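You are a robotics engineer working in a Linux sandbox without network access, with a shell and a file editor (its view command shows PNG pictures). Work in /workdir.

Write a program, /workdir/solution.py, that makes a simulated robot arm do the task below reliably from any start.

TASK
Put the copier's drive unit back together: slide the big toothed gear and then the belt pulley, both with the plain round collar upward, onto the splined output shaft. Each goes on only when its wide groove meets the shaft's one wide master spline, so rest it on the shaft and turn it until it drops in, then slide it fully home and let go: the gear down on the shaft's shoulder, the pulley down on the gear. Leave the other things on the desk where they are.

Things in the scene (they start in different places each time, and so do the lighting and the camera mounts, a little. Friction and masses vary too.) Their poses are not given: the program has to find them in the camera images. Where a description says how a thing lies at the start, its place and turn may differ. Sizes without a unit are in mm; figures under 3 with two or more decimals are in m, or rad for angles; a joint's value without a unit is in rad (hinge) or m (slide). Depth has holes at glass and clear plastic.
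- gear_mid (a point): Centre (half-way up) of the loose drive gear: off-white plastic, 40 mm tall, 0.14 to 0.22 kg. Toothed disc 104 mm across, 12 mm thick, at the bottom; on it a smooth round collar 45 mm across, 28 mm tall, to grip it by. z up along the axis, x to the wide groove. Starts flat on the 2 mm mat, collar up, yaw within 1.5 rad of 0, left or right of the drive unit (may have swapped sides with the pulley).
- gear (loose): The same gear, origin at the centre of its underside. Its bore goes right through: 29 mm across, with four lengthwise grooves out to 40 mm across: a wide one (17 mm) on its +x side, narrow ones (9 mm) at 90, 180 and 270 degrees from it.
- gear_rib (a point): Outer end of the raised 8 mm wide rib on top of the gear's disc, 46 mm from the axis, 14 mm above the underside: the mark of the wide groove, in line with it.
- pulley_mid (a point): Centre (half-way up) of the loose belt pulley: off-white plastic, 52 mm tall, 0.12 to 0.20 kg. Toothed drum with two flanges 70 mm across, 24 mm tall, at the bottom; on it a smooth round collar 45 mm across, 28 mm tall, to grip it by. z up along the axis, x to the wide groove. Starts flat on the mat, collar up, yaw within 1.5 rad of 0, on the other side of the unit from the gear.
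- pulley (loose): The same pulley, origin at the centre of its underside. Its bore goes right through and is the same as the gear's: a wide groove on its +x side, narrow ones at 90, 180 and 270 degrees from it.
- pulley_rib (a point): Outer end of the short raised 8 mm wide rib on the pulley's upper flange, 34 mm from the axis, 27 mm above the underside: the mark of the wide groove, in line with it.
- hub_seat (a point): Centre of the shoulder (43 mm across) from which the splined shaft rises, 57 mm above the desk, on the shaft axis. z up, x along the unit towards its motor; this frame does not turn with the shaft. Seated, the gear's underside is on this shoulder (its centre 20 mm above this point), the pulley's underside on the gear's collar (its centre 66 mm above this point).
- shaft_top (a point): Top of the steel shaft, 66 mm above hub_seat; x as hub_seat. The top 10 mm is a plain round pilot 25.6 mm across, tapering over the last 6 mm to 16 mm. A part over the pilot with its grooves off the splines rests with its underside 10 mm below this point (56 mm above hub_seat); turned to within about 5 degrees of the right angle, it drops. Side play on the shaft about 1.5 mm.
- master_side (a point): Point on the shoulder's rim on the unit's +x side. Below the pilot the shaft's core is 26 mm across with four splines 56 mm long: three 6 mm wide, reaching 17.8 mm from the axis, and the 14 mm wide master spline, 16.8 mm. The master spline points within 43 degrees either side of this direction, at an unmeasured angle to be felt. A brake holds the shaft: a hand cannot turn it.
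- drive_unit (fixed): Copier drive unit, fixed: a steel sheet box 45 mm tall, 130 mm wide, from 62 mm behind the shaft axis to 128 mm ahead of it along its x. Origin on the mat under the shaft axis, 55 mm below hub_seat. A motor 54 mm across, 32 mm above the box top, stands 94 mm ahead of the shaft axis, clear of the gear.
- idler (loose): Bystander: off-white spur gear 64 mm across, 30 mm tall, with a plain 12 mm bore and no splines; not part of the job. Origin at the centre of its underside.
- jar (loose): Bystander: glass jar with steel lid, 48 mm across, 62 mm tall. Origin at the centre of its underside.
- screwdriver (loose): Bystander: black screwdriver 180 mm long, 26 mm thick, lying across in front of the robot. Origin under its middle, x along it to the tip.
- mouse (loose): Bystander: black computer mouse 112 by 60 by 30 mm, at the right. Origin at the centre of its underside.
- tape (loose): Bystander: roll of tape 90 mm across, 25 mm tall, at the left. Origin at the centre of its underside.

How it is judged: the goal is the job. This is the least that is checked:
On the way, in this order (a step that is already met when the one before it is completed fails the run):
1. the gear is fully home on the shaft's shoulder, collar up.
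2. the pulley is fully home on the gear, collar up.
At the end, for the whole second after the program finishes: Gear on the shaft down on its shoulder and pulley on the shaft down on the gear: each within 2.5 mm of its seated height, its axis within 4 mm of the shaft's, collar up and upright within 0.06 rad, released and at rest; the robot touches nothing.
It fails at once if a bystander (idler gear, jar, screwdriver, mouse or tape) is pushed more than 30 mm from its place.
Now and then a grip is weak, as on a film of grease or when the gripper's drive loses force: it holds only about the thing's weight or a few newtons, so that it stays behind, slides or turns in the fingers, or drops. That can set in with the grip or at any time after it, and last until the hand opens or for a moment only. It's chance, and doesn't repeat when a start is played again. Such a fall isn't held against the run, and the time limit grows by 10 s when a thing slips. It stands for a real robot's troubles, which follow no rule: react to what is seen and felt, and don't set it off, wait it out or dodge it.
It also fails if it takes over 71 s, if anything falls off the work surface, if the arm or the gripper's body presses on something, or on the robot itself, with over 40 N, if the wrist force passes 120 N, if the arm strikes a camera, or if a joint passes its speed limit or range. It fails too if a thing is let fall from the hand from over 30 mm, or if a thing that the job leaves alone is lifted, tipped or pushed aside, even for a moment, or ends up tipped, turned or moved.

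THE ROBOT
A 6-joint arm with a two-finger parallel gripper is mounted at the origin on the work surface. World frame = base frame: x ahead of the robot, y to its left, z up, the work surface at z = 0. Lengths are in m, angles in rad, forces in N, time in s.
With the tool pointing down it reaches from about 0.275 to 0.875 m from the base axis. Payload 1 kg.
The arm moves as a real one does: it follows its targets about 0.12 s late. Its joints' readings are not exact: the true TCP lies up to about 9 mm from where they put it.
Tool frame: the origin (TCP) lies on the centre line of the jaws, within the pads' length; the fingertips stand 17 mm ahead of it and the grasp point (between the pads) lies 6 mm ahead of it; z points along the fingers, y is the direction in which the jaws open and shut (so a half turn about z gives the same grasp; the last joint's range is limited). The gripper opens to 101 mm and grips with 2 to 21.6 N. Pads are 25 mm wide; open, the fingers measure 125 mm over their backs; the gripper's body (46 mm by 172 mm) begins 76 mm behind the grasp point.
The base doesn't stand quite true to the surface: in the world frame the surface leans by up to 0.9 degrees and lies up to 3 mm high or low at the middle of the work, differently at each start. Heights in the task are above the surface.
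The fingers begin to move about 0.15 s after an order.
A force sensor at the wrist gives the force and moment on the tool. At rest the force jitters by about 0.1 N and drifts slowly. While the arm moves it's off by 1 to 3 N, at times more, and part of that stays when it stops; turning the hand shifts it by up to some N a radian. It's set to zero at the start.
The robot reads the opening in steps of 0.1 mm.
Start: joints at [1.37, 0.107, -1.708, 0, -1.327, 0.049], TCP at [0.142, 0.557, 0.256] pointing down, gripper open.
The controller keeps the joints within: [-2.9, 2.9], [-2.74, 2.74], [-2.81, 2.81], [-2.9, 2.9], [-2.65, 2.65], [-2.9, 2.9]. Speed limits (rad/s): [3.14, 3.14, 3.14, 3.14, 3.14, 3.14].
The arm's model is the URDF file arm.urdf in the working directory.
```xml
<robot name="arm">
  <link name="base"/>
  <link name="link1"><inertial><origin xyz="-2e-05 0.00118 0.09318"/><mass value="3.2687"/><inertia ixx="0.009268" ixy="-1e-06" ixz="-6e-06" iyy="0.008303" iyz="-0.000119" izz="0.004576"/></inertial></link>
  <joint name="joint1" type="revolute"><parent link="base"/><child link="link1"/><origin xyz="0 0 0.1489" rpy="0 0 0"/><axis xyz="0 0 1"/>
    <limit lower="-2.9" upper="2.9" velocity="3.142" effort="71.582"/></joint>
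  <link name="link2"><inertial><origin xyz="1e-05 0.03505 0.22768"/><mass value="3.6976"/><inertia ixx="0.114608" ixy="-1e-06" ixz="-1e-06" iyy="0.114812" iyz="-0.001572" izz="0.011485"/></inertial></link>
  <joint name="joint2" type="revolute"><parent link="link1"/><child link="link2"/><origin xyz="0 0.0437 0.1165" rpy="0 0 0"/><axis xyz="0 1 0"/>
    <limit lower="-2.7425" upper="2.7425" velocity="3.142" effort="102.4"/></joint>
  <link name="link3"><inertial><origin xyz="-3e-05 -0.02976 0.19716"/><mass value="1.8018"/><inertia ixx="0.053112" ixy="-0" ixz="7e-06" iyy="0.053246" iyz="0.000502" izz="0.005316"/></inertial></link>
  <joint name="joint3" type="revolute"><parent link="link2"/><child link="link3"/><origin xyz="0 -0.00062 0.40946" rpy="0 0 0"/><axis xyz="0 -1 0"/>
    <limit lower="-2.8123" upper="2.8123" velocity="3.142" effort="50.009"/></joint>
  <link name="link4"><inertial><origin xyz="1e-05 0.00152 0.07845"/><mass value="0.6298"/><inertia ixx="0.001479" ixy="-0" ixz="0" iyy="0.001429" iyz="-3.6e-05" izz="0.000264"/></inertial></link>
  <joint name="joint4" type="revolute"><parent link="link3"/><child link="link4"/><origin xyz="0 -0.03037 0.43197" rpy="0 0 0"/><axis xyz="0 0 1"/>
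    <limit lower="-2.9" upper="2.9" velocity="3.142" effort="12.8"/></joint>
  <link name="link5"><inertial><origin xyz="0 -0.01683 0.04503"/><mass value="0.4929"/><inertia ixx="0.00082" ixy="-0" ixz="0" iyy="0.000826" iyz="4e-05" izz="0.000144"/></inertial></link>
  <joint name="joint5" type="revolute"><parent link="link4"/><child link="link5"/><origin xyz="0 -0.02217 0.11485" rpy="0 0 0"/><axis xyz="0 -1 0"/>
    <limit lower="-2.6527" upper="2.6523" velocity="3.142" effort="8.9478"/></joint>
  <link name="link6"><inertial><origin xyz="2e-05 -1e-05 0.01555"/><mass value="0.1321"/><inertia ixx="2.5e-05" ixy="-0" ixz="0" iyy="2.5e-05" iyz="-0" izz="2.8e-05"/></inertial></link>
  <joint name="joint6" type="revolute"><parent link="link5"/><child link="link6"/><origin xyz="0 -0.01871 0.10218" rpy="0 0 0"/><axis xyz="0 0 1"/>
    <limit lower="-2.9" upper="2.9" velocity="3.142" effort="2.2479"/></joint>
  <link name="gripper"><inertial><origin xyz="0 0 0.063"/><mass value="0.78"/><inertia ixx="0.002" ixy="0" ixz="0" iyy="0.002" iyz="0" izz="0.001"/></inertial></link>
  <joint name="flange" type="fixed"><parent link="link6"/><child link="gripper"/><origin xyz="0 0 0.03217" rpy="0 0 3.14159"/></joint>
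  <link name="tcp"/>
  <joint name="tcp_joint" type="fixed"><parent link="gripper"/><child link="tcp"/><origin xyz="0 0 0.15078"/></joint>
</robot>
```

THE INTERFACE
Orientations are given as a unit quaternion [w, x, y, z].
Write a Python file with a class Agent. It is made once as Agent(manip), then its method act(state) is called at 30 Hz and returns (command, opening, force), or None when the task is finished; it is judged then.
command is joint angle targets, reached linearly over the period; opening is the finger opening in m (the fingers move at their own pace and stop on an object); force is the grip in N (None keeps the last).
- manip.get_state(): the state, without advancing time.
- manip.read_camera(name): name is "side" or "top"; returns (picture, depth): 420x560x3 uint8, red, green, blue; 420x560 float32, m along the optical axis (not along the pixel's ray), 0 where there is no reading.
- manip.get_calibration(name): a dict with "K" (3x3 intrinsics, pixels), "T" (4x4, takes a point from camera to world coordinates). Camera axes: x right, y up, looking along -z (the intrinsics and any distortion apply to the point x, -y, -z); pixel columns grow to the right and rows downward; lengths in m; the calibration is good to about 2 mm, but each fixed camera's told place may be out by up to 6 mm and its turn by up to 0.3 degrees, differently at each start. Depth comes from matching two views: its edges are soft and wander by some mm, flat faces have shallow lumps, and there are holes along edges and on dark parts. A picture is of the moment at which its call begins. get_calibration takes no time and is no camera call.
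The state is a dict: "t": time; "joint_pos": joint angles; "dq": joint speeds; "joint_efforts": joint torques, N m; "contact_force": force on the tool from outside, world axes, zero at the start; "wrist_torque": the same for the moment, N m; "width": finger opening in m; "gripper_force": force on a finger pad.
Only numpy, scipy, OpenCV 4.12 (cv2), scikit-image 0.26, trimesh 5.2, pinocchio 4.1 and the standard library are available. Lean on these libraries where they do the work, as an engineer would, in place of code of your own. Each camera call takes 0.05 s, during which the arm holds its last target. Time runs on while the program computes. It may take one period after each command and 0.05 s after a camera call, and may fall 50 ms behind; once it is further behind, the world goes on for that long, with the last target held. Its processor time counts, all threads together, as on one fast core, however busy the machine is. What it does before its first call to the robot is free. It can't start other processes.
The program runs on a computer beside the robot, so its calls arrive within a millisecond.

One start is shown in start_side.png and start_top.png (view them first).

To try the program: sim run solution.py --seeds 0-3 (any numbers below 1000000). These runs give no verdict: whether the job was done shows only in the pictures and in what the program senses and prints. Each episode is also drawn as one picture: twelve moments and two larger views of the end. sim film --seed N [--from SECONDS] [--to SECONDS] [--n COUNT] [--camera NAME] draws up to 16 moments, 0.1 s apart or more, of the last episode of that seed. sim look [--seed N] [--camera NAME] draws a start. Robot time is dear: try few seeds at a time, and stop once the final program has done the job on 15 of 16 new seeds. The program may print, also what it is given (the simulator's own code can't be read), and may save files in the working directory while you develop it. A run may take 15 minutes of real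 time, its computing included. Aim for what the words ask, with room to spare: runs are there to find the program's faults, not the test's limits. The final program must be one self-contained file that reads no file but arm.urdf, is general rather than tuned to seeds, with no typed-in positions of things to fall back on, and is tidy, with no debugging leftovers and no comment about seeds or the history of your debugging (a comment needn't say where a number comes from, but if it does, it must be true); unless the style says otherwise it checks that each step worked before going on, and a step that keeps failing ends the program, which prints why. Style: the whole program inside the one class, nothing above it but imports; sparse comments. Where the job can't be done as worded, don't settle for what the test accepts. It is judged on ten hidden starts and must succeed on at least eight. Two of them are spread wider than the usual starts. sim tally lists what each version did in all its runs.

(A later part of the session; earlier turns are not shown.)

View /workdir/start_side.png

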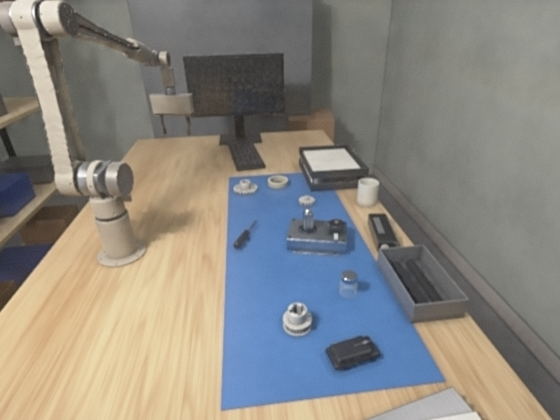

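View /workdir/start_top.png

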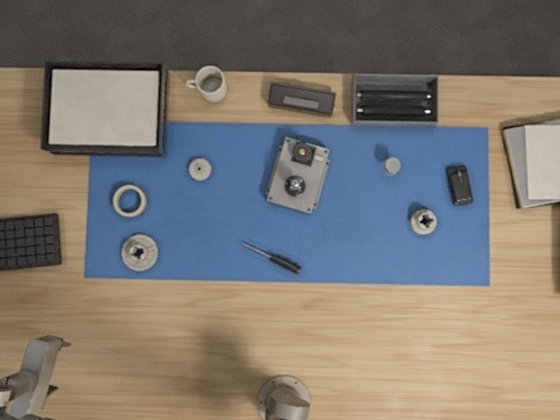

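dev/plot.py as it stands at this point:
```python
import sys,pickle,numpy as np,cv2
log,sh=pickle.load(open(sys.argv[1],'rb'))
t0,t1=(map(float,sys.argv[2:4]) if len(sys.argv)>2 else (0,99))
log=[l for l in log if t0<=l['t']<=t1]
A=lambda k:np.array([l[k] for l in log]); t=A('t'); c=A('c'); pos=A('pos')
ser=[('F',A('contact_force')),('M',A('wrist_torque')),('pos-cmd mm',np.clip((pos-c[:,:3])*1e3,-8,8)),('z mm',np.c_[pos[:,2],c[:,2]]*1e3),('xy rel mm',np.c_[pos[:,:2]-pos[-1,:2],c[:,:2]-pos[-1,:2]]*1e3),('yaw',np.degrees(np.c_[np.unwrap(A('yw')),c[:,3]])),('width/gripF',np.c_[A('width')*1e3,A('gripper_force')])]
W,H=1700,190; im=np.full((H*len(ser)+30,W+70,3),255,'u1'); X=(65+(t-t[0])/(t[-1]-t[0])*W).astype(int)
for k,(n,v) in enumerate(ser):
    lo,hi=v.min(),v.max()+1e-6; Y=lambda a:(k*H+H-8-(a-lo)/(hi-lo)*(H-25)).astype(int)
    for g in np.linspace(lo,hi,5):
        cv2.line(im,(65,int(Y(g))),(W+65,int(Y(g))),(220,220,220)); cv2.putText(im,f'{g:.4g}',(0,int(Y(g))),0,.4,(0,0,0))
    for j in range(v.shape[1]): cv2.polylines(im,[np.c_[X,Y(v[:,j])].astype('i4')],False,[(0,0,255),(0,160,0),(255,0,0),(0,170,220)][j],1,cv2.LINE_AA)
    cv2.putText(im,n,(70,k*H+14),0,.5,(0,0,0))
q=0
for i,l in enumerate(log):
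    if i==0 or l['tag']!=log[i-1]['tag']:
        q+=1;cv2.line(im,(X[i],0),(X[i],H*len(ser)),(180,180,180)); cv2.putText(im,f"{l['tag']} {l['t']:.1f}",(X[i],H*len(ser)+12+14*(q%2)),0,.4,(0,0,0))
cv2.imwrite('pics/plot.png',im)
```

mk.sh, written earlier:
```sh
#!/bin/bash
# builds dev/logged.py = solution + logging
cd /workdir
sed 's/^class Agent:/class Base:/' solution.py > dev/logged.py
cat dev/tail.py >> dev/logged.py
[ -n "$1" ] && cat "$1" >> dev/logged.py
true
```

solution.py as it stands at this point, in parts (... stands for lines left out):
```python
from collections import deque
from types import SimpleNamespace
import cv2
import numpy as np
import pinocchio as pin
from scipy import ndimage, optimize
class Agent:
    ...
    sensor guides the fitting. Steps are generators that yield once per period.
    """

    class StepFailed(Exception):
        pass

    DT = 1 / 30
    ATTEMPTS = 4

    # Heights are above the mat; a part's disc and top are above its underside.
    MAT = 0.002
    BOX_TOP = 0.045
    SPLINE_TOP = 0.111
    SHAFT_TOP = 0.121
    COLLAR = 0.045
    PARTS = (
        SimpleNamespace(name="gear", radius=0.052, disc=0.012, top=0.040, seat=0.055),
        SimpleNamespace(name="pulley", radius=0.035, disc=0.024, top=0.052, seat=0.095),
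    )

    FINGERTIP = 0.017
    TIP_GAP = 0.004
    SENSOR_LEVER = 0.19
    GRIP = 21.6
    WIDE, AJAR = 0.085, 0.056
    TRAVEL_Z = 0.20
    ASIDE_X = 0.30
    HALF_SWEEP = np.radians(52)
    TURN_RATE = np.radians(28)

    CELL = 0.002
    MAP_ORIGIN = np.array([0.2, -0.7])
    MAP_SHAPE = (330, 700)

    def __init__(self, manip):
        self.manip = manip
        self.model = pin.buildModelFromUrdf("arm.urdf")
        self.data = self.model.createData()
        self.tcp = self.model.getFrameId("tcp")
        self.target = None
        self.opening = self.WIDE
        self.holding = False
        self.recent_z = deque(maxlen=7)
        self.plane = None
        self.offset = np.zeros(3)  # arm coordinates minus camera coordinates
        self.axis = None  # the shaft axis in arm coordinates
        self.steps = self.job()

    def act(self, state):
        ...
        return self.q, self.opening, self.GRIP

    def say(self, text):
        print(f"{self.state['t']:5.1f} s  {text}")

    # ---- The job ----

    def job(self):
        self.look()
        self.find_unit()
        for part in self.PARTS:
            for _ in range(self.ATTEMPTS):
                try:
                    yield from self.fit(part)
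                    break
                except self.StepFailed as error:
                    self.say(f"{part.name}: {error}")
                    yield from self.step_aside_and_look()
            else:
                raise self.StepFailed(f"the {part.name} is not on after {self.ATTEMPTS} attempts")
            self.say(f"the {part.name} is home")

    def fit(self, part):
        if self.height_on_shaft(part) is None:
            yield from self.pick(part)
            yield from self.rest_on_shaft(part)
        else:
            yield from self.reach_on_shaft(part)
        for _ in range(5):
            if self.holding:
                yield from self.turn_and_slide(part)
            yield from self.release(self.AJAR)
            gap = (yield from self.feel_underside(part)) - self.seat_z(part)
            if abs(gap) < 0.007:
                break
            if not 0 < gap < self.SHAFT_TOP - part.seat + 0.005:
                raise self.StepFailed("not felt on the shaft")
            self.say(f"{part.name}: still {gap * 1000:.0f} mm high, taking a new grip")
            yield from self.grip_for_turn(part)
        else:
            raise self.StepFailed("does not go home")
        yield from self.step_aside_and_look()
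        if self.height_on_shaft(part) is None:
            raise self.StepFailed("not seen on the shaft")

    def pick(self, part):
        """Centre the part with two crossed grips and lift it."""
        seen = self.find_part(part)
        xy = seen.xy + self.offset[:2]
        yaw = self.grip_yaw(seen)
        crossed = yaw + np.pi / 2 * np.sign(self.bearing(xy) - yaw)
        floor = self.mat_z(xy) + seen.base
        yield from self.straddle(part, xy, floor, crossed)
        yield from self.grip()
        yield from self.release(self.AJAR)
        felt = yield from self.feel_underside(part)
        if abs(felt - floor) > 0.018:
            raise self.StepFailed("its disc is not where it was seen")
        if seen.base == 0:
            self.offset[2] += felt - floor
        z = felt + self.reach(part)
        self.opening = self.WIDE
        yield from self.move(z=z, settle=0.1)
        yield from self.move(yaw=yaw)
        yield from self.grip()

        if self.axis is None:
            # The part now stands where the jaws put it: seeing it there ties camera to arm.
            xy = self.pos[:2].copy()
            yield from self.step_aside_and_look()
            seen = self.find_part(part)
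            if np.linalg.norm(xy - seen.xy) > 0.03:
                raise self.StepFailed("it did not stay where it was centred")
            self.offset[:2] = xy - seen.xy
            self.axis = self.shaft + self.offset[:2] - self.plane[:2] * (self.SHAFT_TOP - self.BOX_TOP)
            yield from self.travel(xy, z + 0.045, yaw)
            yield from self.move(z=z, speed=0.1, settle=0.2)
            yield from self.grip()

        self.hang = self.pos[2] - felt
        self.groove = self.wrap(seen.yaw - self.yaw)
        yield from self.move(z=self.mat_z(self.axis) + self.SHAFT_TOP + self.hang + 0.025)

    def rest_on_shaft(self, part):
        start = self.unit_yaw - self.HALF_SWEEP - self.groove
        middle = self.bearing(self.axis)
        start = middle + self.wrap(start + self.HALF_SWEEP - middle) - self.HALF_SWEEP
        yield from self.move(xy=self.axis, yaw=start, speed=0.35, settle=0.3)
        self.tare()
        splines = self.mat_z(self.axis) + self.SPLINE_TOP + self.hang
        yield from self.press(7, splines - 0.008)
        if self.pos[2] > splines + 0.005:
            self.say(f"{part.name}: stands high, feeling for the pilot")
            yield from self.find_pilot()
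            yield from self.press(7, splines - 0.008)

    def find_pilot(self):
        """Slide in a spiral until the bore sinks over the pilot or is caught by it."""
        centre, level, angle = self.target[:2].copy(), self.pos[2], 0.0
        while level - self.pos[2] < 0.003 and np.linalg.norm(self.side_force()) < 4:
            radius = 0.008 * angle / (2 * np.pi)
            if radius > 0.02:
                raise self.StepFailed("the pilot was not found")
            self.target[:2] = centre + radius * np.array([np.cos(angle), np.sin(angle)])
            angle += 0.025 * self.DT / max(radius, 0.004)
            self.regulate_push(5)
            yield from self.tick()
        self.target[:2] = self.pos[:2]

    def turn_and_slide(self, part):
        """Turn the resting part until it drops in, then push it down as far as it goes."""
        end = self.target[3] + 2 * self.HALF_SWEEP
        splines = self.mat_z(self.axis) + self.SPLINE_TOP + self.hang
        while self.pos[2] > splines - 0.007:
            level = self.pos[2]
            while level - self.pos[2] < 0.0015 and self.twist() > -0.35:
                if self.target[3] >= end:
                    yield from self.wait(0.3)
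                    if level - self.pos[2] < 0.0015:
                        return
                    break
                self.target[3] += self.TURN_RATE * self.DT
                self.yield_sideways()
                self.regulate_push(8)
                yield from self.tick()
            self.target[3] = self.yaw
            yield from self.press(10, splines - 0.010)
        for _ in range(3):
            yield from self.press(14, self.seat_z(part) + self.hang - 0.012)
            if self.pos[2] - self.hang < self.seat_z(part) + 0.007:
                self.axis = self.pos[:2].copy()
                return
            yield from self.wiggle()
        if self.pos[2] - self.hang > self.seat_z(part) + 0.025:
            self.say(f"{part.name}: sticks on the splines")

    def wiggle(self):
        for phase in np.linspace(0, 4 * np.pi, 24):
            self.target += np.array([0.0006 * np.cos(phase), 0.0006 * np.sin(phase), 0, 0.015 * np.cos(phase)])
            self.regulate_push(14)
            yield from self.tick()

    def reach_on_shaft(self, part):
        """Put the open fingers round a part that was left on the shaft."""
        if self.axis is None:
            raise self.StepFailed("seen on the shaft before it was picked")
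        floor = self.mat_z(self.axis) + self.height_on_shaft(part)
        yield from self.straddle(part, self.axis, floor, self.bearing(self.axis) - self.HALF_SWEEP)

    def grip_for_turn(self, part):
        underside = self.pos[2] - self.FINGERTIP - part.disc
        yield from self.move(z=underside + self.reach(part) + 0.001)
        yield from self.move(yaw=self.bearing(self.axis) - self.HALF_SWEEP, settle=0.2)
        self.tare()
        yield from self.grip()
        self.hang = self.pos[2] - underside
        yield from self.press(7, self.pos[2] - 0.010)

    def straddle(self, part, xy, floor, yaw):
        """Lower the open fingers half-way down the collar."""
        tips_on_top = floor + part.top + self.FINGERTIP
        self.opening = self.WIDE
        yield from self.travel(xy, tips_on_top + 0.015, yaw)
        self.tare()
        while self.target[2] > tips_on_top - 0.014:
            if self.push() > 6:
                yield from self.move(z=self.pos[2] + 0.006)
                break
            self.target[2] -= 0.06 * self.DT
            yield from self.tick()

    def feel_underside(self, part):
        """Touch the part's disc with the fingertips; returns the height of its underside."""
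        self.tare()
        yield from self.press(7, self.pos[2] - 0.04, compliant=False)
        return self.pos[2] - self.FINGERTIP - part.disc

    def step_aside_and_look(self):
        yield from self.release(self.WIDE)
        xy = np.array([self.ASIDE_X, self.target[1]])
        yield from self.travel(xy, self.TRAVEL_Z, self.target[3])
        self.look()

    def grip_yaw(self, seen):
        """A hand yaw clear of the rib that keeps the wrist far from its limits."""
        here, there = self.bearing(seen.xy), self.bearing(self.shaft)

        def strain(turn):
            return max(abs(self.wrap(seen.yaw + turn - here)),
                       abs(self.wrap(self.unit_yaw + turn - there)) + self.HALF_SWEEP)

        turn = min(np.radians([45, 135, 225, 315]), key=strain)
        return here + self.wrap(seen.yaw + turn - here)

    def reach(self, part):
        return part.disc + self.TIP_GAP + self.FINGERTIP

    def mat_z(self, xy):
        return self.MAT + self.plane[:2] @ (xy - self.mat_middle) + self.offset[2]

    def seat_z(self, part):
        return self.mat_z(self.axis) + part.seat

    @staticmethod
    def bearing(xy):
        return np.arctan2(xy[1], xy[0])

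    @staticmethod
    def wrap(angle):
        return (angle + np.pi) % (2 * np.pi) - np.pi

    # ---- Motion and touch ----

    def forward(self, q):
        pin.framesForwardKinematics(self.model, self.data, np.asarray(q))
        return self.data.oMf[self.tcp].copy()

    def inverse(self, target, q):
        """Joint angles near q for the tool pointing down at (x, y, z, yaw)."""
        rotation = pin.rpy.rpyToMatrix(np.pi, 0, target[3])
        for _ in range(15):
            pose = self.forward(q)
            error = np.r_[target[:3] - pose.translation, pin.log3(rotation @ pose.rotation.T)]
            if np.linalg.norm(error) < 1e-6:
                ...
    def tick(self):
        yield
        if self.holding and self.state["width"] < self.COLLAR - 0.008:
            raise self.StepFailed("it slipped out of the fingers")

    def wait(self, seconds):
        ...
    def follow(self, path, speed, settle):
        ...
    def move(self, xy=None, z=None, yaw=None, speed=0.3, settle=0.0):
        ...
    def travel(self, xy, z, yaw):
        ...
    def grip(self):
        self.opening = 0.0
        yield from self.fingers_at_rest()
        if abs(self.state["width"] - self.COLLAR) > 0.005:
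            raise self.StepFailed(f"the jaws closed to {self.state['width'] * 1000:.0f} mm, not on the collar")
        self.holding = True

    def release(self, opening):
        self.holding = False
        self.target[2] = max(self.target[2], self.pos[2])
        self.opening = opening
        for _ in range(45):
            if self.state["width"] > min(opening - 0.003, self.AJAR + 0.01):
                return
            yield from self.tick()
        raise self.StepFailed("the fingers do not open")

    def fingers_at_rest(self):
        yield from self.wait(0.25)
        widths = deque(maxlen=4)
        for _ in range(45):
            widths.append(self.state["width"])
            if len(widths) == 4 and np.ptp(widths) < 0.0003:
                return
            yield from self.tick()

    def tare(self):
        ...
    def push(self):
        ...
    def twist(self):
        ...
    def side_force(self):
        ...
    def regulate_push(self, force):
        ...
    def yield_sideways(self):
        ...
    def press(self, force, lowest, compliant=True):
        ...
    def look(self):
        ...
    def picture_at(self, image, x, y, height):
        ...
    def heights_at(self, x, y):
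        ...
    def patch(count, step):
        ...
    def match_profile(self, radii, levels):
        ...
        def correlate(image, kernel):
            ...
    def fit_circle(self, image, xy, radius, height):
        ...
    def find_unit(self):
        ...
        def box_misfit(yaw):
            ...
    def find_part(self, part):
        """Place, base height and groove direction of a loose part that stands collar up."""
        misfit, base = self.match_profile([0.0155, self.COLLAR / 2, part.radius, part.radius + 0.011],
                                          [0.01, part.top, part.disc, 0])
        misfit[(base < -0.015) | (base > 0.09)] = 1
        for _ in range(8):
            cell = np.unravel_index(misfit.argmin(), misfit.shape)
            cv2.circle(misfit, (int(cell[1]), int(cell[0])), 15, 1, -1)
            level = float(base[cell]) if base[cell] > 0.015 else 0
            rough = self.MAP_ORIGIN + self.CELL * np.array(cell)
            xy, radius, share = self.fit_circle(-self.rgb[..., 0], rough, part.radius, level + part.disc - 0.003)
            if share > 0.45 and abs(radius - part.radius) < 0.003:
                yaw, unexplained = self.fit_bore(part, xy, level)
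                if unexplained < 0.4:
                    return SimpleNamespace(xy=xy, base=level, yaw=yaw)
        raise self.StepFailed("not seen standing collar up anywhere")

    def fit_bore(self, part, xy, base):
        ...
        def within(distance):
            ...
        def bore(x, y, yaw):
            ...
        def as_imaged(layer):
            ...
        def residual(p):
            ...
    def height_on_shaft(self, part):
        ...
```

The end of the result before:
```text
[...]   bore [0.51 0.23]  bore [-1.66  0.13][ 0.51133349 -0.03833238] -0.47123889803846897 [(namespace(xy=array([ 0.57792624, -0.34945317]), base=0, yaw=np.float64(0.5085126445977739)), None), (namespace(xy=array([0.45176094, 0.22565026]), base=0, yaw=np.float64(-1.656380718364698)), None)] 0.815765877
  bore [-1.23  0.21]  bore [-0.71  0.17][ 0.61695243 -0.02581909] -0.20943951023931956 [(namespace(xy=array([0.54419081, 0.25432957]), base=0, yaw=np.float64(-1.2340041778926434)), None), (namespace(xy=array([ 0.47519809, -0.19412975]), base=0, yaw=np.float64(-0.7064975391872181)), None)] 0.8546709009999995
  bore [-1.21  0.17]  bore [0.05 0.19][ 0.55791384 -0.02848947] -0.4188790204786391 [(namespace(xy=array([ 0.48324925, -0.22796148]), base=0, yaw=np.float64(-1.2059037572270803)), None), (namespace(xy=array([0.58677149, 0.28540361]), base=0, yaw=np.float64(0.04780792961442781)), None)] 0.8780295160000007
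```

```bash
cd /workdir; dev/mk.sh; sim run dev/logged.py --seeds 1-2
```

```text
seed 1: ran (42.33 s, 0.36 s of it while the program computed)
  peaks (forces smoothed over 0.04 s; joint_speed as a share of its limit): {'wrist_N': 14.8, 'joint_speed': 0.7}
  printed:
      0.0 s  seen gear [ 0.5246 -0.2571] 0 -16.6 | shaft [0.5705 0.0106] 27
      5.1 s  felt 5.1
      9.2 s  seen gear [ 0.5174 -0.2406] 0 -16.6 | shaft [0.5705 0.0106] 27
     17.0 s  rest: off [ 0.0065 -0.0164  0.0051] dxy [1.373  0.6066] dz -1.1 hang 0.0333
     21.5 s  slid: dxy [1.6453 1.2841] dz -1.2 angle 19.6
     22.2 s  felt 53.8
     24.3 s  on shaft -0.0016
     24.3 s  the gear is home
     24.3 s  seen pulley [0.5289 0.2197] 0 -18.5 | shaft [0.5705 0.0106] 27
     28.6 s  felt -2.6
     34.7 s  rest: off [ 0.0065 -0.0164  0.0025] dxy [ 1.6452 -0.2501] dz 1.5 hang 0.0449
     38.2 s  slid: dxy [1.041  0.4491] dz 1.5 angle 19.4
     39.0 s  felt 96.6
     40.9 s  on shaft 0.0030
     40.9 s  the pulley is home
    saved data/r571_11.pkl
seed 2: ran (43.35 s, 0.35 s of it while the program computed)
  peaks (forces smoothed over 0.04 s; joint_speed as a share of its limit): {'wrist_N': 13.74, 'joint_speed': 0.7}
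  printed:
      0.0 s  seen gear [ 0.5137 -0.2831] 0 -61.4 | shaft [ 0.6488 -0.0514] -22
      5.2 s  felt 3.5
      9.3 s  seen gear [ 0.5208 -0.2754] 0 -60.0 | shaft [ 0.6488 -0.0514] -22
     17.1 s  rest: off [-0.0076 -0.0075  0.0035] dxy [2.1134 0.4632] dz -0.3 hang 0.0333
     21.3 s  slid: dxy [4.3913 1.2598] dz -0.5 angle 12.1
     22.1 s  felt 54.5
     24.2 s  on shaft -0.0040
     24.2 s  the gear is home
     24.2 s  seen pulley [0.5203 0.3777] 0 -59.4 | shaft [ 0.6488 -0.0514] -22
     28.7 s  felt 0.2
     35.9 s  rest: off [-0.0076 -0.0075  0.0037] dxy [-1.1939  0.2378] dz -0.7 hang 0.0446
     39.1 s  slid: dxy [-3.029  -1.2217] dz -0.5 angle 12.9
     39.9 s  felt 94.2
     41.9 s  on shaft 0.0009
     41.9 s  the pulley is home
    saved data/r649_-51.pkl
seed 1 drawn, picture: /workdir/pics/film_9_1.png
seed 2 drawn, picture: /workdir/pics/film_9_2.png
2 run
```

```bash
cd /workdir; python3 dev/plot.py data/r649_-51.pkl 13 41
```

View /workdir/pics/plot.png

View /workdir/pics/film_9_2.png

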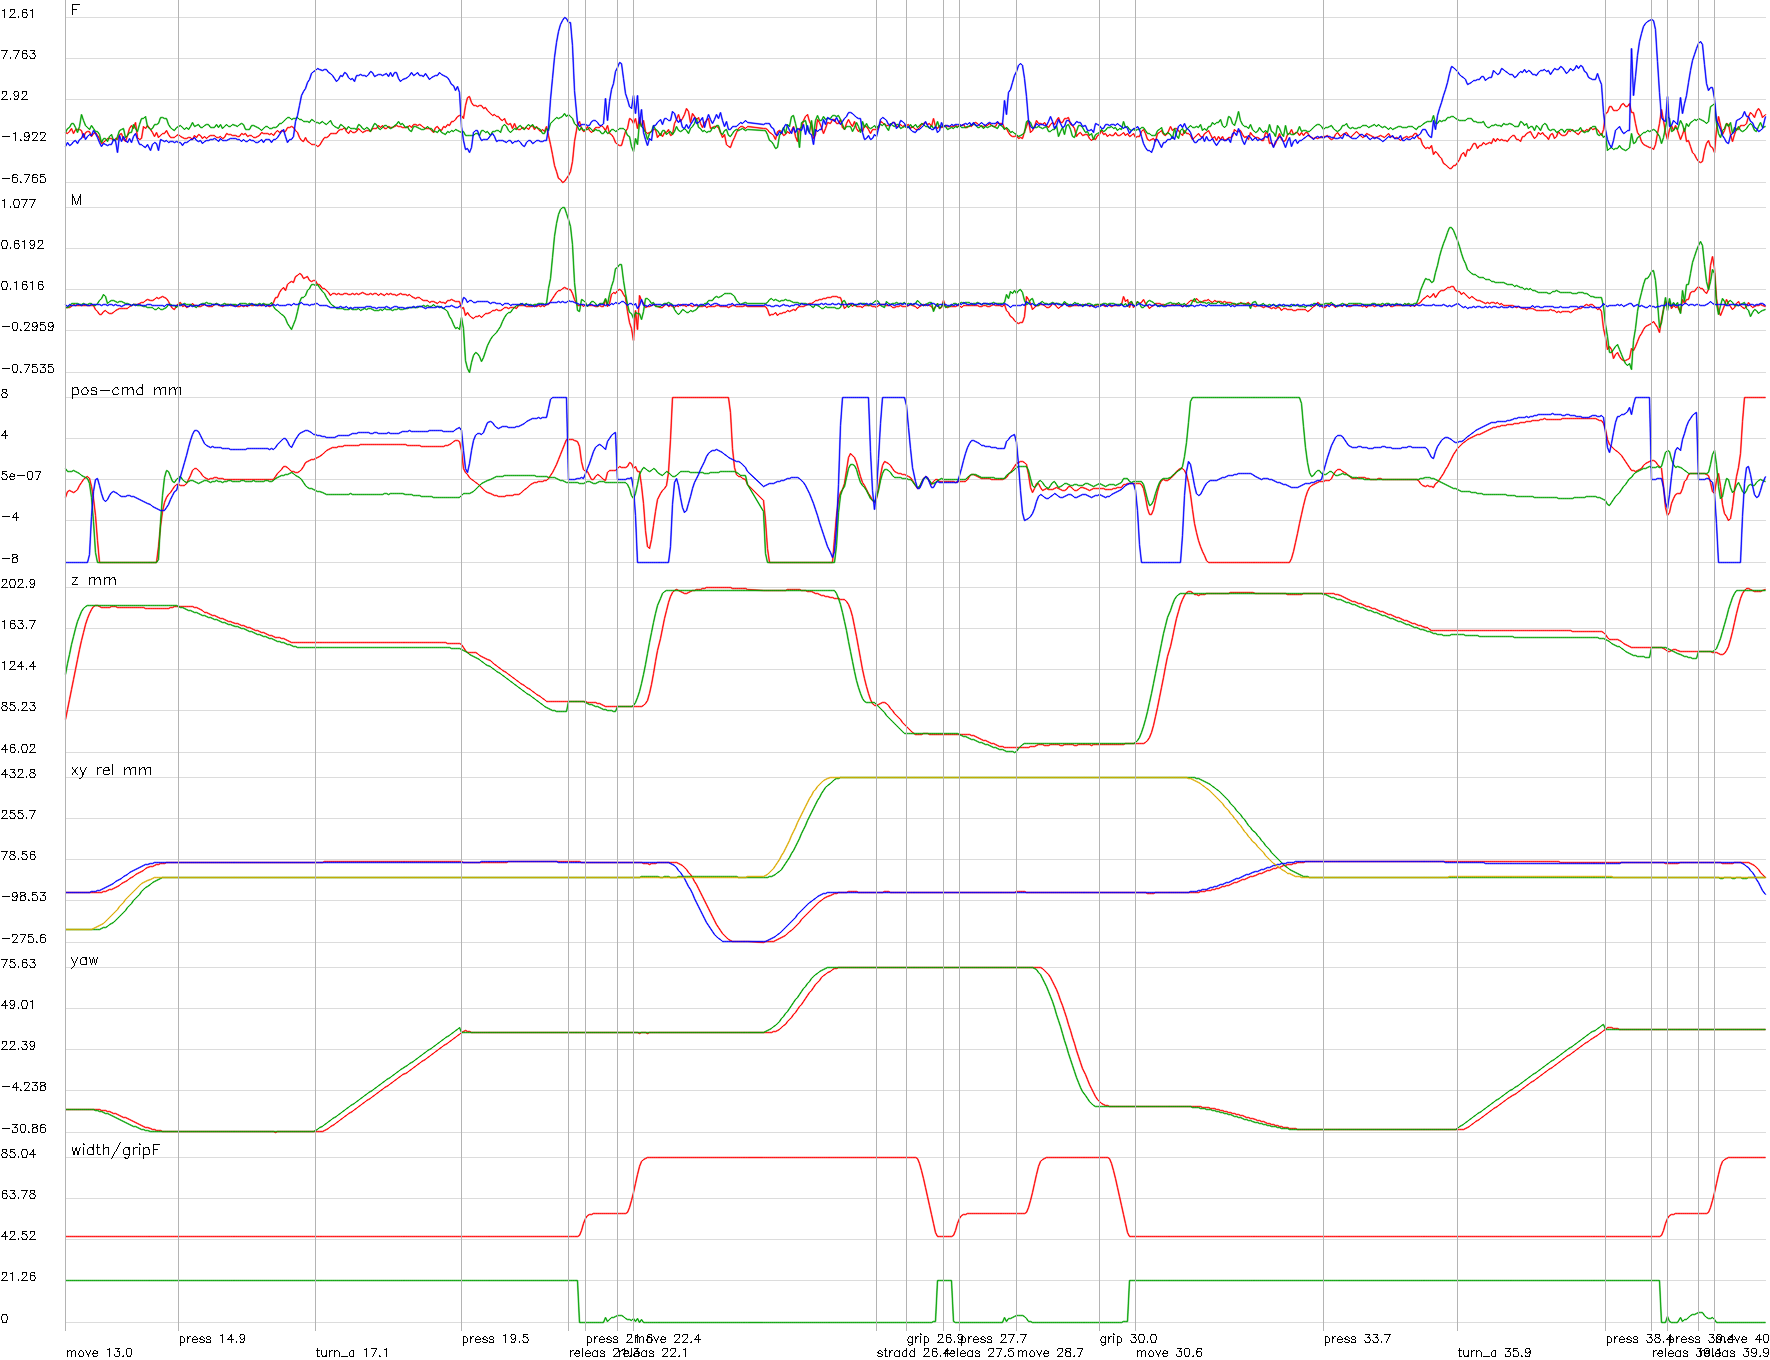

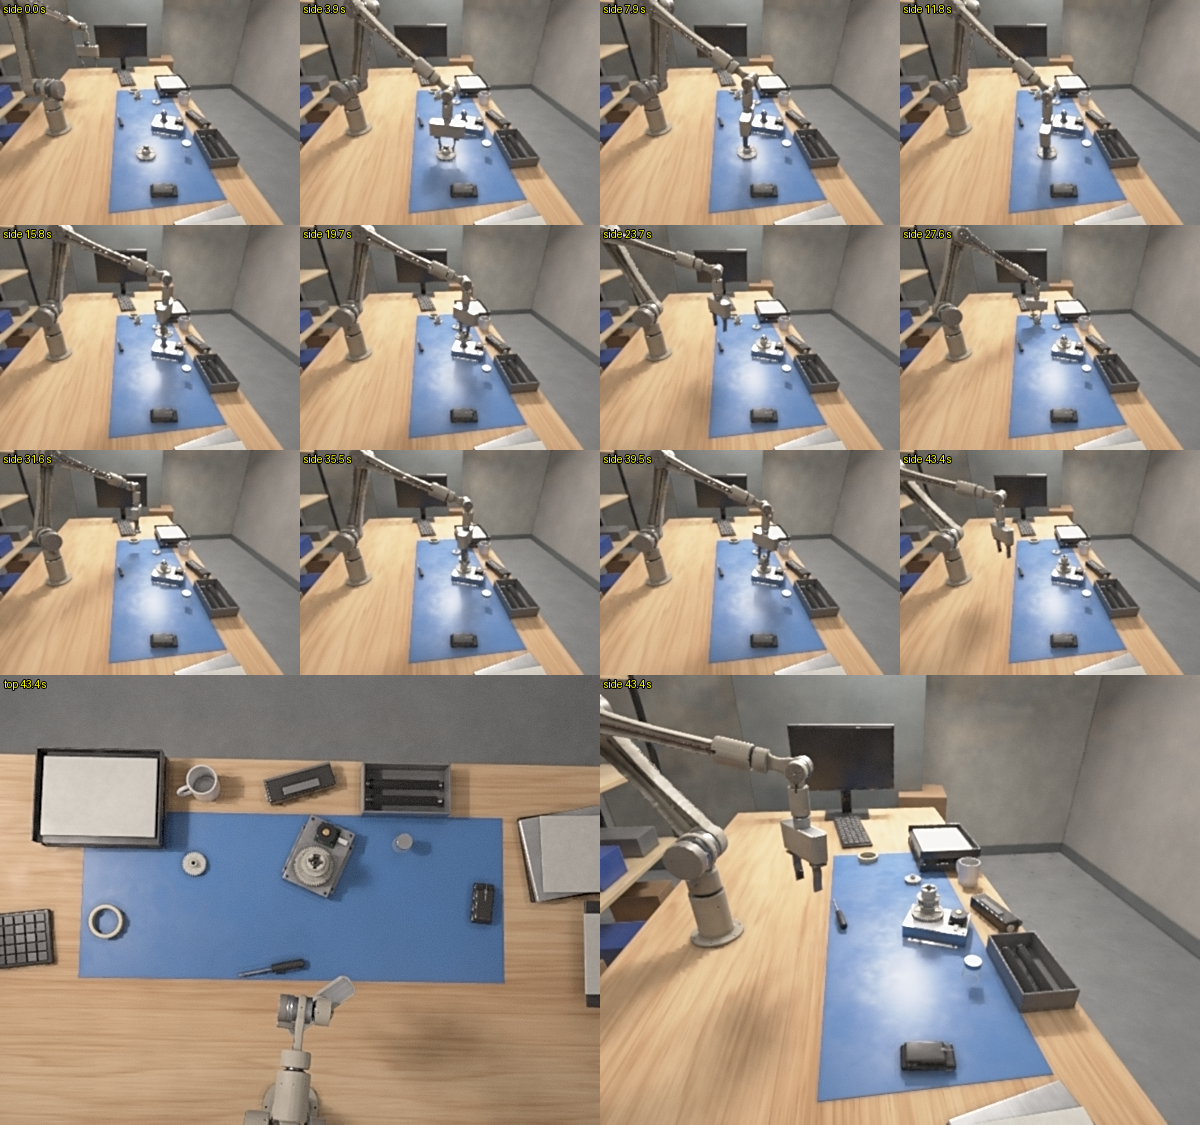

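```bash
cd /workdir; for s in 6 7 8 9 10 11 12 13 14 15 16 17; do sim look --seed $s --camera top | tail -1; done; ls pics
```

```text
picture: /workdir/pics/look_1.png
picture: /workdir/pics/look_2.png
picture: /workdir/pics/look_3.png
picture: /workdir/pics/look_4.png
picture: /workdir/pics/look_5.png
picture: /workdir/pics/look_6.png
picture: /workdir/pics/look_7.png
picture: /workdir/pics/look_8.png
picture: /workdir/pics/look_9.png
picture: /workdir/pics/look_10.png
picture: /workdir/pics/look_11.png
picture: /workdir/pics/look_12.png
a.png
b.png
film_7_1.png
film_9_1.png
film_9_2.png
look_1.png
look_10.png
look_11.png
look_12.png
look_2.png
look_3.png
look_4.png
look_5.png
look_6.png
look_7.png
look_8.png
look_9.png
plot.png
```

```bash
cd /workdir; python3 -c "
import cv2,numpy as np
I=[cv2.imread(f'pics/look_{i}.png') for i in range(1,13)];print(I[0].shape)
I=[cv2.resize(a,(560,420))[50:320] for a in I]
cv2.imwrite('pics/a.png',np.vstack([np.hstack(I[i:i+3]) for i in range(0,12,3)]))"
```

View /workdir/pics/a.png

```text
(420, 560, 3)
```

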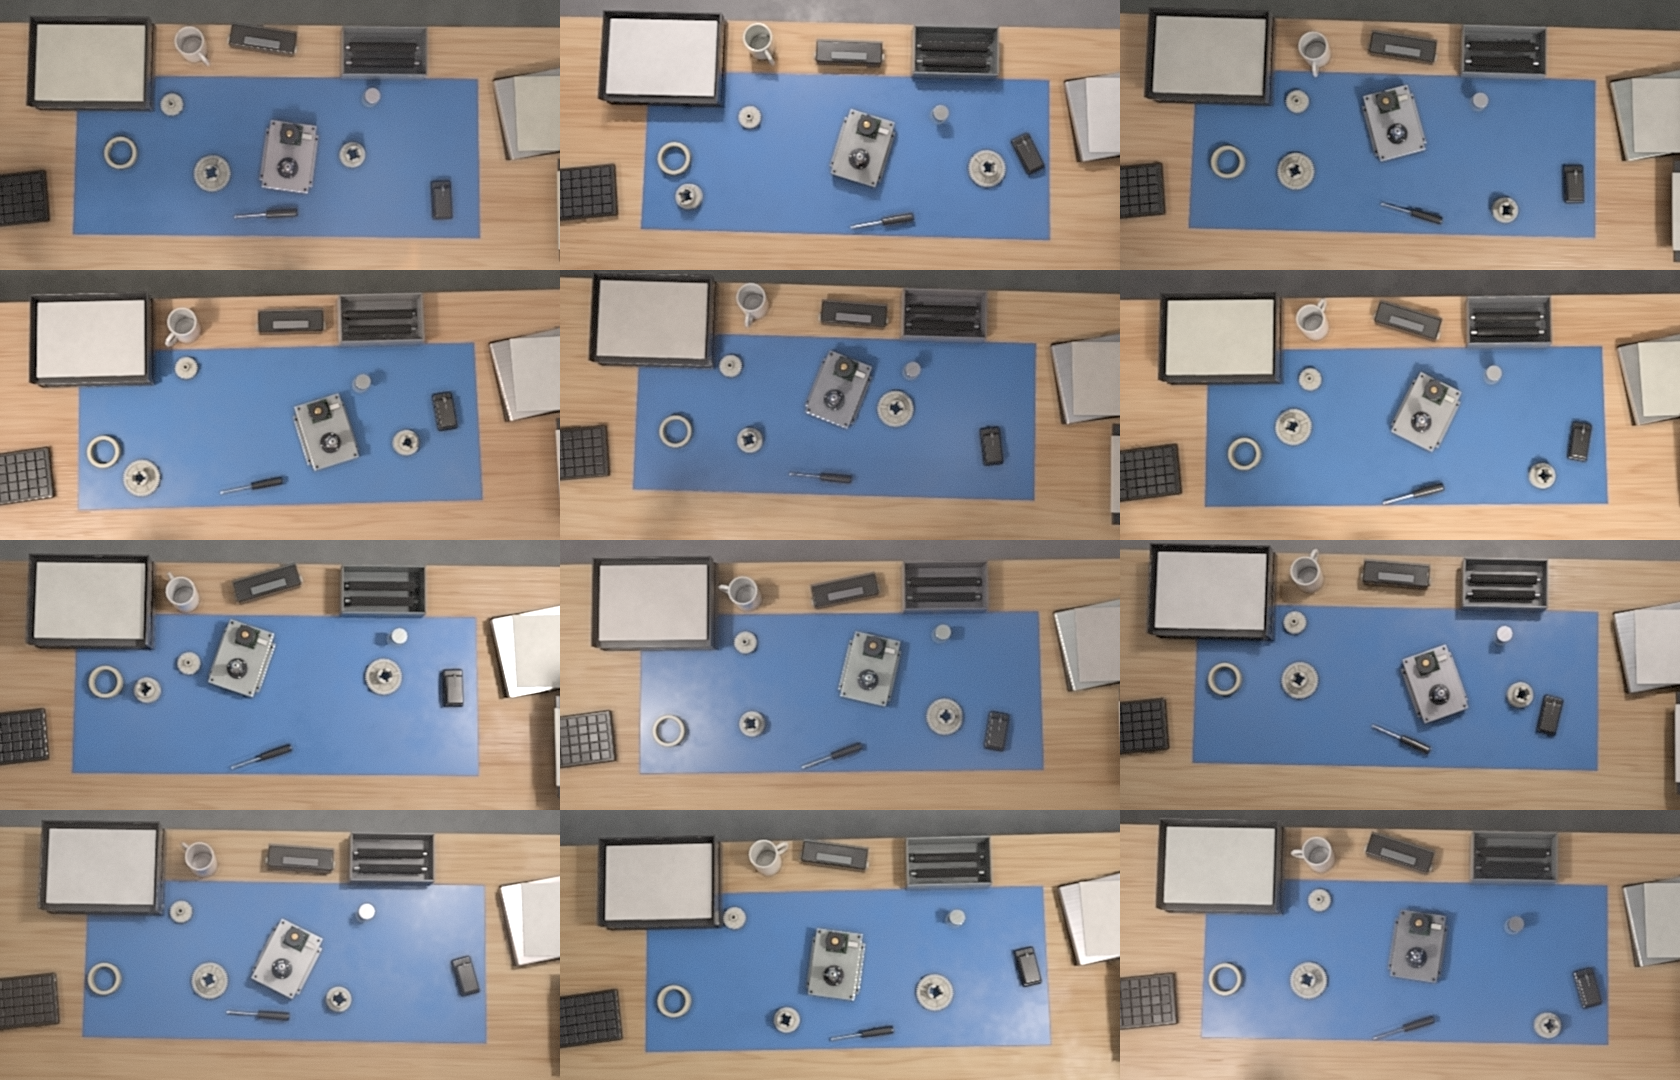

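```bash
cd /workdir; cat > dev/ed1.py <<'E'
s=open('solution.py').read()
def rep(a,b):
    global s
    assert s.count(a)==1,(s.count(a),a); s=s.replace(a,b)
def between(a,b,new):
    global s
    i=s.index(a); j=s.index(b,i); s=s[:i]+new+s[j:]
rep("ATTEMPTS = 4","ATTEMPTS = 5")
rep("    WIDE, AJAR = 0.085, 0.056\n","    WIDE, OPEN, AJAR = 0.096, 0.072, 0.057\n")
rep("    ASIDE_X = 0.30\n","")
between("    def job(self):","    def find_pilot(self):",'''    def job(self):
        self.look()
        self.find_unit()
        for part in self.PARTS:
            for _ in range(self.ATTEMPTS):
                try:
                    yield from self.fit(part)
                    break
                except self.StepFailed as error:
                    self.say(f"{part.name}: {error}")
                    if self.holding and self.pick_place is not None:
                        yield from self.put_back()
                    yield from self.step_aside_and_look()
            else:
                raise self.StepFailed(f"the {part.name} is not on after {self.ATTEMPTS} attempts")
            self.say(f"the {part.name} is home")

    def fit(self, part):
        if self.height_on_shaft(part) is None:
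            yield from self.pick(part)
            yield from self.rest_on_shaft(part)
            yield from self.turn_and_slide(part)
        else:
            floor = self.mat_z(self.axis) + self.height_on_shaft(part)
            yield from self.straddle(part, self.axis, floor, self.bearing(self.axis))
        regrips = 0
        while (gap := (yield from self.feel_underside(part)) - self.seat_z(part)) > self.HEIGHT_DOUBT:
            if regrips == 4:
                raise self.StepFailed("it does not go home")
            regrips += 1
            self.say(f"{part.name}: still {gap * 1000:.0f} mm high, taking a new grip")
            yield from self.regrip(part)
            yield from self.turn_and_slide(part)
        if gap < -self.HEIGHT_DOUBT:
            raise self.StepFailed("it is not felt on the shaft")
        yield from self.step_aside_and_look()
        if self.height_on_shaft(part) is None:
            raise self.StepFailed("it is not seen on the shaft")

    def pick(self, part):
        """Centre the part in the hand with two crossed grips and lift it."""
        seen = self.find_part(part)
        xy = seen.xy + self.offset[:2]
        yaw = self.grip_yaw(part, seen)
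        floor = self.mat_z(xy) + seen.base
        yield from self.straddle(part, xy, floor, yaw + np.copysign(np.pi / 2, self.bearing(xy) - yaw))
        yield from self.grip()
        felt = yield from self.feel_underside(part)
        if abs(felt - floor) > 0.018:
            raise self.StepFailed("its disc is not where it was seen")
        if seen.base == 0:
            self.offset[2] += felt - floor

        # The open fingers swing round at the top of the collar, above any low neighbour.
        self.opening = self.OPEN
        yield from self.move(z=felt + part.top + self.FINGERTIP - 0.008)
        self.opening = self.approach_opening()
        yield from self.move(yaw=yaw)
        yield from self.set_fingers(self.AJAR)
        z = felt + self.grip_height(part)
        yield from self.move(z=z)
        yield from self.grip()

        if not self.calibrated:
            # The part now stands where the jaws put it: seeing it there ties camera to arm.
            xy = self.pos[:2].copy()
            yield from self.step_aside_and_look()
            seen = self.find_part(part)
            if np.linalg.norm(xy - seen.xy) > 0.03:
                raise self.StepFailed("it did not stay where it was centred")
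            self.offset[:2] = xy - seen.xy
            self.calibrated = True
            self.opening = self.OPEN
            yield from self.travel(xy, z, yaw)
            yield from self.grip()

        self.hang = self.pos[2] - felt
        self.groove = self.wrap(seen.yaw - self.yaw)
        self.pick_place = np.r_[self.pos, self.target[3]]
        yield from self.move(z=self.carry_z())

    def put_back(self):
        """Set the held part down where it came from, to start afresh."""
        x, y, z, yaw = self.pick_place
        self.calibrated = False
        try:
            yield from self.move(z=self.carry_z(), speed=0.1)
            yield from self.move([x, y], yaw=yaw)
            yield from self.move(z=z + 0.02, settle=0.2)
            self.tare()
            yield from self.press(7, z - 0.01)
        except self.StepFailed as error:
            self.say(f"while putting it back: {error}")

    def rest_on_shaft(self, part):
        neutral = self.bearing(self.axis)
        middle = neutral + self.wrap(self.unit_yaw - self.groove - neutral)
        yield from self.move(self.axis, yaw=middle - self.HALF_SWEEP, speed=0.35, settle=0.3)
        self.tare()
        splines = self.mat_z(self.axis) + self.SPLINE_TOP + self.hang
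        yield from self.press(7, splines - 0.008)
        if self.pos[2] > splines + 0.005:
            self.say(f"{part.name}: stands high, feeling for the pilot")
            yield from self.find_pilot()
            yield from self.press(7, splines - 0.008)
        self.pick_place = None

''')
between("    def turn_and_slide(","    def mat_z(",'''    def turn_and_slide(self, part):
        """Turn the resting part until it drops in, then push it down as far as it goes."""
        last_yaw = self.target[3] + 2 * self.HALF_SWEEP
        dropped = self.mat_z(self.axis) + self.SPLINE_TOP + self.hang - 0.009
        for _ in range(3):
            if self.pos[2] < dropped or not (yield from self.turn_until_caught(last_yaw)):
                break
            self.target[3] = self.yaw
            yield from self.press(10, dropped)
        if self.pos[2] >= dropped:
            return
        seated = self.seat_z(part) + self.hang
        for force in (12, 18, 24):
            yield from self.press(force, seated - 0.012)
            if self.pos[2] < seated + self.HEIGHT_DOUBT:
                return
            yield from self.wiggle(force)

    def turn_until_caught(self, last_yaw):
        """Turn under a light push; true once the part sinks or resists the turn."""
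        level = self.pos[2]
        while level - self.pos[2] < 0.0015 and self.twist() > -0.35:
            if self.target[3] >= last_yaw:
                yield from self.wait(0.3)
                return level - self.pos[2] > 0.0015
            self.target[3] += self.TURN_RATE * self.DT
            self.yield_sideways()
            self.regulate_push(8)
            yield from self.tick()
        return True

    def wiggle(self, force):
        for phase in np.linspace(0, 4 * np.pi, 20, endpoint=False):
            self.target += [0.0006 * np.cos(phase), 0.0006 * np.sin(phase), 0, 0.015 * np.cos(phase)]
            self.regulate_push(force)
            yield from self.tick()

    def regrip(self, part):
        """With the fingertips on a part that rests on the shaft, unwind the wrist and grip it again."""
        underside = self.pos[2] - self.FINGERTIP - part.disc
        self.opening = self.OPEN
        yield from self.move(self.pos[:2], underside + self.grip_height(part) + 0.002)
        yield from self.move(yaw=self.bearing(self.axis) - self.HALF_SWEEP, settle=0.2)
        self.tare()
        yield from self.grip()
        self.hang = self.pos[2] - underside
        yield from self.press(7, self.pos[2] - 0.010)

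    def straddle(self, part, xy, floor, yaw):
        """Lower the open fingers about half-way down the collar."""
        tips_on_top = floor + part.top + self.FINGERTIP
        self.opening = self.approach_opening()
        yield from self.travel(xy, tips_on_top + 0.015, yaw)
        self.tare()
        while self.target[2] > tips_on_top - 0.014:
            if self.push() > 6:
                yield from self.move(z=self.pos[2] + 0.006)
                break
            self.target[2] -= 0.06 * self.DT
            yield from self.tick()

    def feel_underside(self, part):
        """Let go and touch the part's disc with the fingertips; returns the height of its underside."""
        yield from self.set_fingers(self.AJAR)
        self.tare()
        yield from self.press(7, self.pos[2] - 0.04, compliant=False)
        return self.pos[2] - self.FINGERTIP - part.disc

    def step_aside_and_look(self):
        if self.opening < self.AJAR:
            yield from self.set_fingers(self.AJAR)
        self.opening = max(self.opening, self.OPEN)
        y = self.target[1]
        x = np.sqrt(max(0.30 ** 2 - y ** 2, 0.22 ** 2))
        yield from self.travel([x, y], self.TRAVEL_Z, self.target[3])
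        self.look()

    def grip_yaw(self, part, seen):
        """A hand yaw between the grooves, with room for the fingers and for the wrist."""
        here, there = self.bearing(seen.xy), self.bearing(self.shaft)
        across, along = np.meshgrid(np.linspace(-0.02, 0.02, 9), np.linspace(part.radius + 0.01, 0.075, 9))
        across, along = np.r_[across, across], np.r_[along, -along]

        def cost(turn):
            # The first, crossed grip comes down with its jaws along this yaw.
            c, s = np.cos(seen.yaw + turn), np.sin(seen.yaw + turn)
            beside = self.heights_at(seen.xy[0] + c * along - s * across, seen.xy[1] + s * along + c * across)
            crowding = np.mean(beside > seen.base + 0.015)
            wrist = max(abs(self.wrap(seen.yaw + turn - here)),
                        abs(self.wrap(self.unit_yaw + turn - there)) + self.HALF_SWEEP)
            return wrist > 2.65, 20 * crowding + wrist

        turn = min(np.radians([45, 135, 225, 315]), key=cost)
        return here + self.wrap(seen.yaw + turn - here)

    @property
    def axis(self):
        """Where the arm finds the top of the shaft, which leans with the desk."""
        return self.shaft + self.offset[:2] - self.plane[:2] * (self.SHAFT_TOP - self.BOX_TOP)

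    def approach_opening(self):
        return self.OPEN if self.calibrated else self.WIDE

    def grip_height(self, part):
        return part.disc + self.TIP_GAP + self.FINGERTIP

    def carry_z(self):
        return self.mat_z(self.axis) + self.SHAFT_TOP + self.hang + 0.025

''')
rep("        self.axis = None  # the shaft axis in arm coordinates\n","        self.calibrated = False\n        self.pick_place = None\n")
rep("    TRAVEL_Z = 0.20\n","    TRAVEL_Z = 0.20\n    HEIGHT_DOUBT = 0.008\n")
rep('''            raise self.StepFailed("it slipped out''','''            self.holding = False
            raise self.StepFailed("it slipped out''')
between("    def release(","    def fingers_at_rest",'''    def set_fingers(self, opening):
        """Stop pushing and bring the fingers to an opening wider than the collar."""
        self.holding = False
        self.pick_place = None
        if self.opening == 0:
            self.target[:3] = self.pos
        self.opening = opening
        for _ in range(45):
            if abs(self.state["width"] - opening) < 0.004:
                return
            yield from self.tick()
        raise self.StepFailed("the fingers are blocked")

''')
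between("            xy, radius, share = self.fit_circle(-self.rgb","        raise self.StepFailed(\"not seen standing",'''            for image in outlines:
                xy, radius, share = self.fit_circle(image, rough, part.radius, level + part.disc - 0.003)
                if share > 0.45 and abs(radius - part.radius) < 0.0035:
                    yaw, unexplained = self.fit_bore(part, xy, level)
                    if unexplained < 0.4:
                        return SimpleNamespace(xy=xy, base=level, yaw=yaw)
''')
rep("        for _ in range(8):\n            cell","""        red, blue = self.rgb[..., 0], self.rgb[..., 2]
        outlines = (-red, (blue - red) / (blue + red + 1))  # the second one survives glare on the mat
        for _ in range(8):
            cell""")
rep('"not seen standing','"it is not seen standing')
open('solution.py','w').write(s)
E
python3 dev/ed1.py; dev/mk.sh; sim run dev/logged.py --seeds 7,9,12,14,10,0 2>&1 | head -150
```

```text
seed 7: ran (43.47 s, 0.33 s of it while the program computed)
  peaks (forces smoothed over 0.04 s; joint_speed as a share of its limit): {'wrist_N': 13.31, 'joint_speed': 0.7}
  printed:
      0.0 s  seen gear [ 0.5354 -0.4023] 0 44.0 | shaft [ 0.5483 -0.0389] -15
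      5.4 s  felt 5.7
     10.1 s  seen gear [ 0.5391 -0.3984] 0 43.9 | shaft [ 0.5483 -0.0389] -15
     17.8 s  rest: off [-0.0035 -0.0041  0.0057] dxy [5.0653 1.539 ] dz 0.3 hang 0.0344
     21.5 s  slid: dxy [7.7567 2.4016] dz 0.1 angle -9.5
     22.4 s  felt 54.9
     24.2 s  on shaft -0.0030
     24.2 s  the gear is home
     24.2 s  seen pulley [0.4309 0.4399] 0 -23.8 | shaft [ 0.5483 -0.0389] -15
     29.1 s  felt 0.9
     37.0 s  rest: off [-0.0035 -0.0041  0.0066] dxy [3.1316 1.1243] dz -0.6 hang 0.0451
     39.6 s  slid: dxy [6.4162 1.6484] dz -0.7 angle -6.7
     40.4 s  felt 93.9
     42.0 s  on shaft -0.0038
     42.0 s  the pulley is home
    saved data/r548_-39.pkl
seed 9: ran (43.08 s, 0.38 s of it while the program computed)
  peaks (forces smoothed over 0.04 s; joint_speed as a share of its limit): {'wrist_N': 13.0, 'joint_speed': 0.7}
  printed:
      0.0 s  seen gear [0.4312 0.3988] 0 87.8 | shaft [ 0.5153 -0.1416] 15
      4.4 s  felt 3.8
      9.0 s  seen gear [0.4331 0.4018] 0 88.1 | shaft [ 0.5153 -0.1416] 15
     17.3 s  rest: off [-0.0019 -0.0031  0.0038] dxy [-1.4316 -4.5239] dz -1.2 hang 0.0341
     22.2 s  slid: dxy [ 0.3181 -4.1578] dz -0.7 angle 27.8
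     23.0 s  felt 54.3
     24.8 s  on shaft -0.0017
     24.8 s  the gear is home
     24.8 s  seen pulley [ 0.5108 -0.3581] 0 -69.6 | shaft [ 0.5153 -0.1416] 15
     29.0 s  felt -0.6
     35.5 s  rest: off [-0.0019 -0.0031  0.0031] dxy [-1.6227 -1.8285] dz -0.0 hang 0.0451
     39.3 s  slid: dxy [-4.3649 -4.1826] dz 0.4 angle 27.9
     40.0 s  felt 95.0
     41.6 s  on shaft -0.0015
     41.6 s  the pulley is home
    saved data/r515_-142.pkl
seed 12: ran (40.89 s, 0.36 s of it while the program computed)
  peaks (forces smoothed over 0.04 s; joint_speed as a share of its limit): {'wrist_N': 12.07, 'joint_speed': 0.7}
  printed:
      0.0 s  seen gear [ 0.6179 -0.3013] 0 -75.1 | shaft [0.6338 0.1168] -18
      5.2 s  felt 6.6
     10.1 s  seen gear [ 0.6196 -0.2908] 0 -72.9 | shaft [0.6338 0.1168] -18
     17.9 s  rest: off [-0.0016 -0.0105  0.0067] dxy [1.997  1.8575] dz -1.4 hang 0.0343
     21.0 s  slid: dxy [5.0701 2.1561] dz -1.5 angle -23.4
     21.8 s  felt 53.0
     23.8 s  on shaft -0.0022
     23.8 s  the gear is home
     23.8 s  seen pulley [0.5745 0.372 ] 0 8.3 | shaft [0.6338 0.1168] -18
     28.1 s  felt -2.5
     34.9 s  rest: off [-0.0016 -0.0105  0.0041] dxy [2.5067 2.0307] dz 0.9 hang 0.0450
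     36.9 s  slid: dxy [4.1214 3.5135] dz 0.7 angle -23.6
     37.7 s  felt 95.7
     39.4 s  on shaft -0.0000
     39.4 s  the pulley is home
    saved data/r634_117.pkl
seed 14: ran (42.73 s, 0.33 s of it while the program computed)
  peaks (forces smoothed over 0.04 s; joint_speed as a share of its limit): {'wrist_N': 13.62, 'joint_speed': 0.7}
  printed:
      0.0 s  seen gear [0.5734 0.2819] 0 16.5 | shaft [ 0.5389 -0.1136] 22
      4.5 s  felt 4.8
      9.2 s  seen gear [0.5648 0.2879] 0 16.8 | shaft [ 0.5389 -0.1136] 22
     17.1 s  rest: off [ 0.0094 -0.0061  0.0048] dxy [-3.215  -2.6317] dz -0.5 hang 0.0342
     21.7 s  slid: dxy [-2.1452 -4.8823] dz -0.5 angle 16.7
     22.6 s  felt 54.2
     24.4 s  on shaft -0.0024
     24.4 s  the gear is home
     24.4 s  seen pulley [ 0.5455 -0.3457] 0 -61.7 | shaft [ 0.5389 -0.1136] 22
     28.7 s  felt -0.9
     35.7 s  rest: off [ 0.0094 -0.0061  0.0039] dxy [-0.9378 -2.0467] dz -3.5 hang 0.0446
     39.1 s  slid: dxy [-3.2658 -3.3189] dz -3.4 angle 15.7
     39.6 s  felt 95.3
     41.3 s  on shaft 0.0018
     41.3 s  the pulley is home
    saved data/r539_-114.pkl
seed 10: ran (43.93 s, 0.29 s of it while the program computed)
  peaks (forces smoothed over 0.04 s; joint_speed as a share of its limit): {'wrist_N': 12.96, 'joint_speed': 0.72}
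  printed:
      0.0 s  seen gear [ 0.5883 -0.1689] 0 81.4 | shaft [0.6066 0.0071] -20
      5.0 s  felt 5.9
      9.7 s  seen gear [ 0.5847 -0.1611] 0 82.2 | shaft [0.6066 0.0071] -20
     17.6 s  rest: off [ 0.0038 -0.008   0.0059] dxy [0.6918 1.2904] dz -0.3 hang 0.0341
     22.1 s  slid: dxy [1.4024 2.6885] dz -0.5 angle 18.6
     23.0 s  felt 54.6
     24.9 s  on shaft -0.0032
     24.9 s  the gear is home
     24.9 s  seen pulley [0.4875 0.246 ] 0 -27.5 | shaft [0.6066 0.0071] -20
     29.8 s  felt -1.6
     36.5 s  rest: off [ 0.0038 -0.008   0.0043] dxy [-0.1615  1.541 ] dz 1.2 hang 0.0449
     40.0 s  slid: dxy [-0.4458  3.1661] dz 1.2 angle 20.4
     40.8 s  felt 96.3
     42.5 s  on shaft -0.0019
     42.5 s  the pulley is home
    saved data/r607_7.pkl
seed 0: ran (38.65 s, 0.38 s of it while the program computed)
  peaks (forces smoothed over 0.04 s; joint_speed as a share of its limit): {'wrist_N': 13.04, 'joint_speed': 0.7}
  printed:
      0.0 s  seen gear [ 0.5779 -0.3495] 0 29.1 | shaft [ 0.5113 -0.0383] -27
      5.2 s  felt 7.4
     10.0 s  seen gear [ 0.5801 -0.34  ] 0 29.1 | shaft [ 0.5113 -0.0383] -27
     17.7 s  rest: off [-0.0017 -0.0097  0.0074] dxy [1.618  2.2443] dz -0.5 hang 0.0343
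     20.1 s  slid: dxy [2.4164 5.0564] dz -0.5 angle -43.0
     20.9 s  felt 54.3
     22.6 s  on shaft -0.0021
     22.6 s  the gear is home
     22.6 s  seen pulley [0.4518 0.2257] 0 -94.9 | shaft [ 0.5113 -0.0383] -27
     26.8 s  felt -1.3
     33.5 s  rest: off [-0.0017 -0.0097  0.0061] dxy [1.2031 1.7758] dz 0.5 hang 0.0450
     34.9 s  slid: dxy [1.8711 4.0963] dz 0.6 angle -43.1
     35.6 s  felt 95.7
     37.1 s  on shaft -0.0002
     37.1 s  the pulley is home
    saved data/r511_-38.pkl
seed 0 drawn, picture: /workdir/pics/film_15_0.png
seed 7 drawn, picture: /workdir/pics/film_15_7.png
seed 9 drawn, picture: /workdir/pics/film_15_9.png
seed 10 drawn, picture: /workdir/pics/film_15_10.png
seed 12 drawn, picture: /workdir/pics/film_15_12.png
seed 14 drawn, picture: /workdir/pics/film_15_14.png
6 run
```

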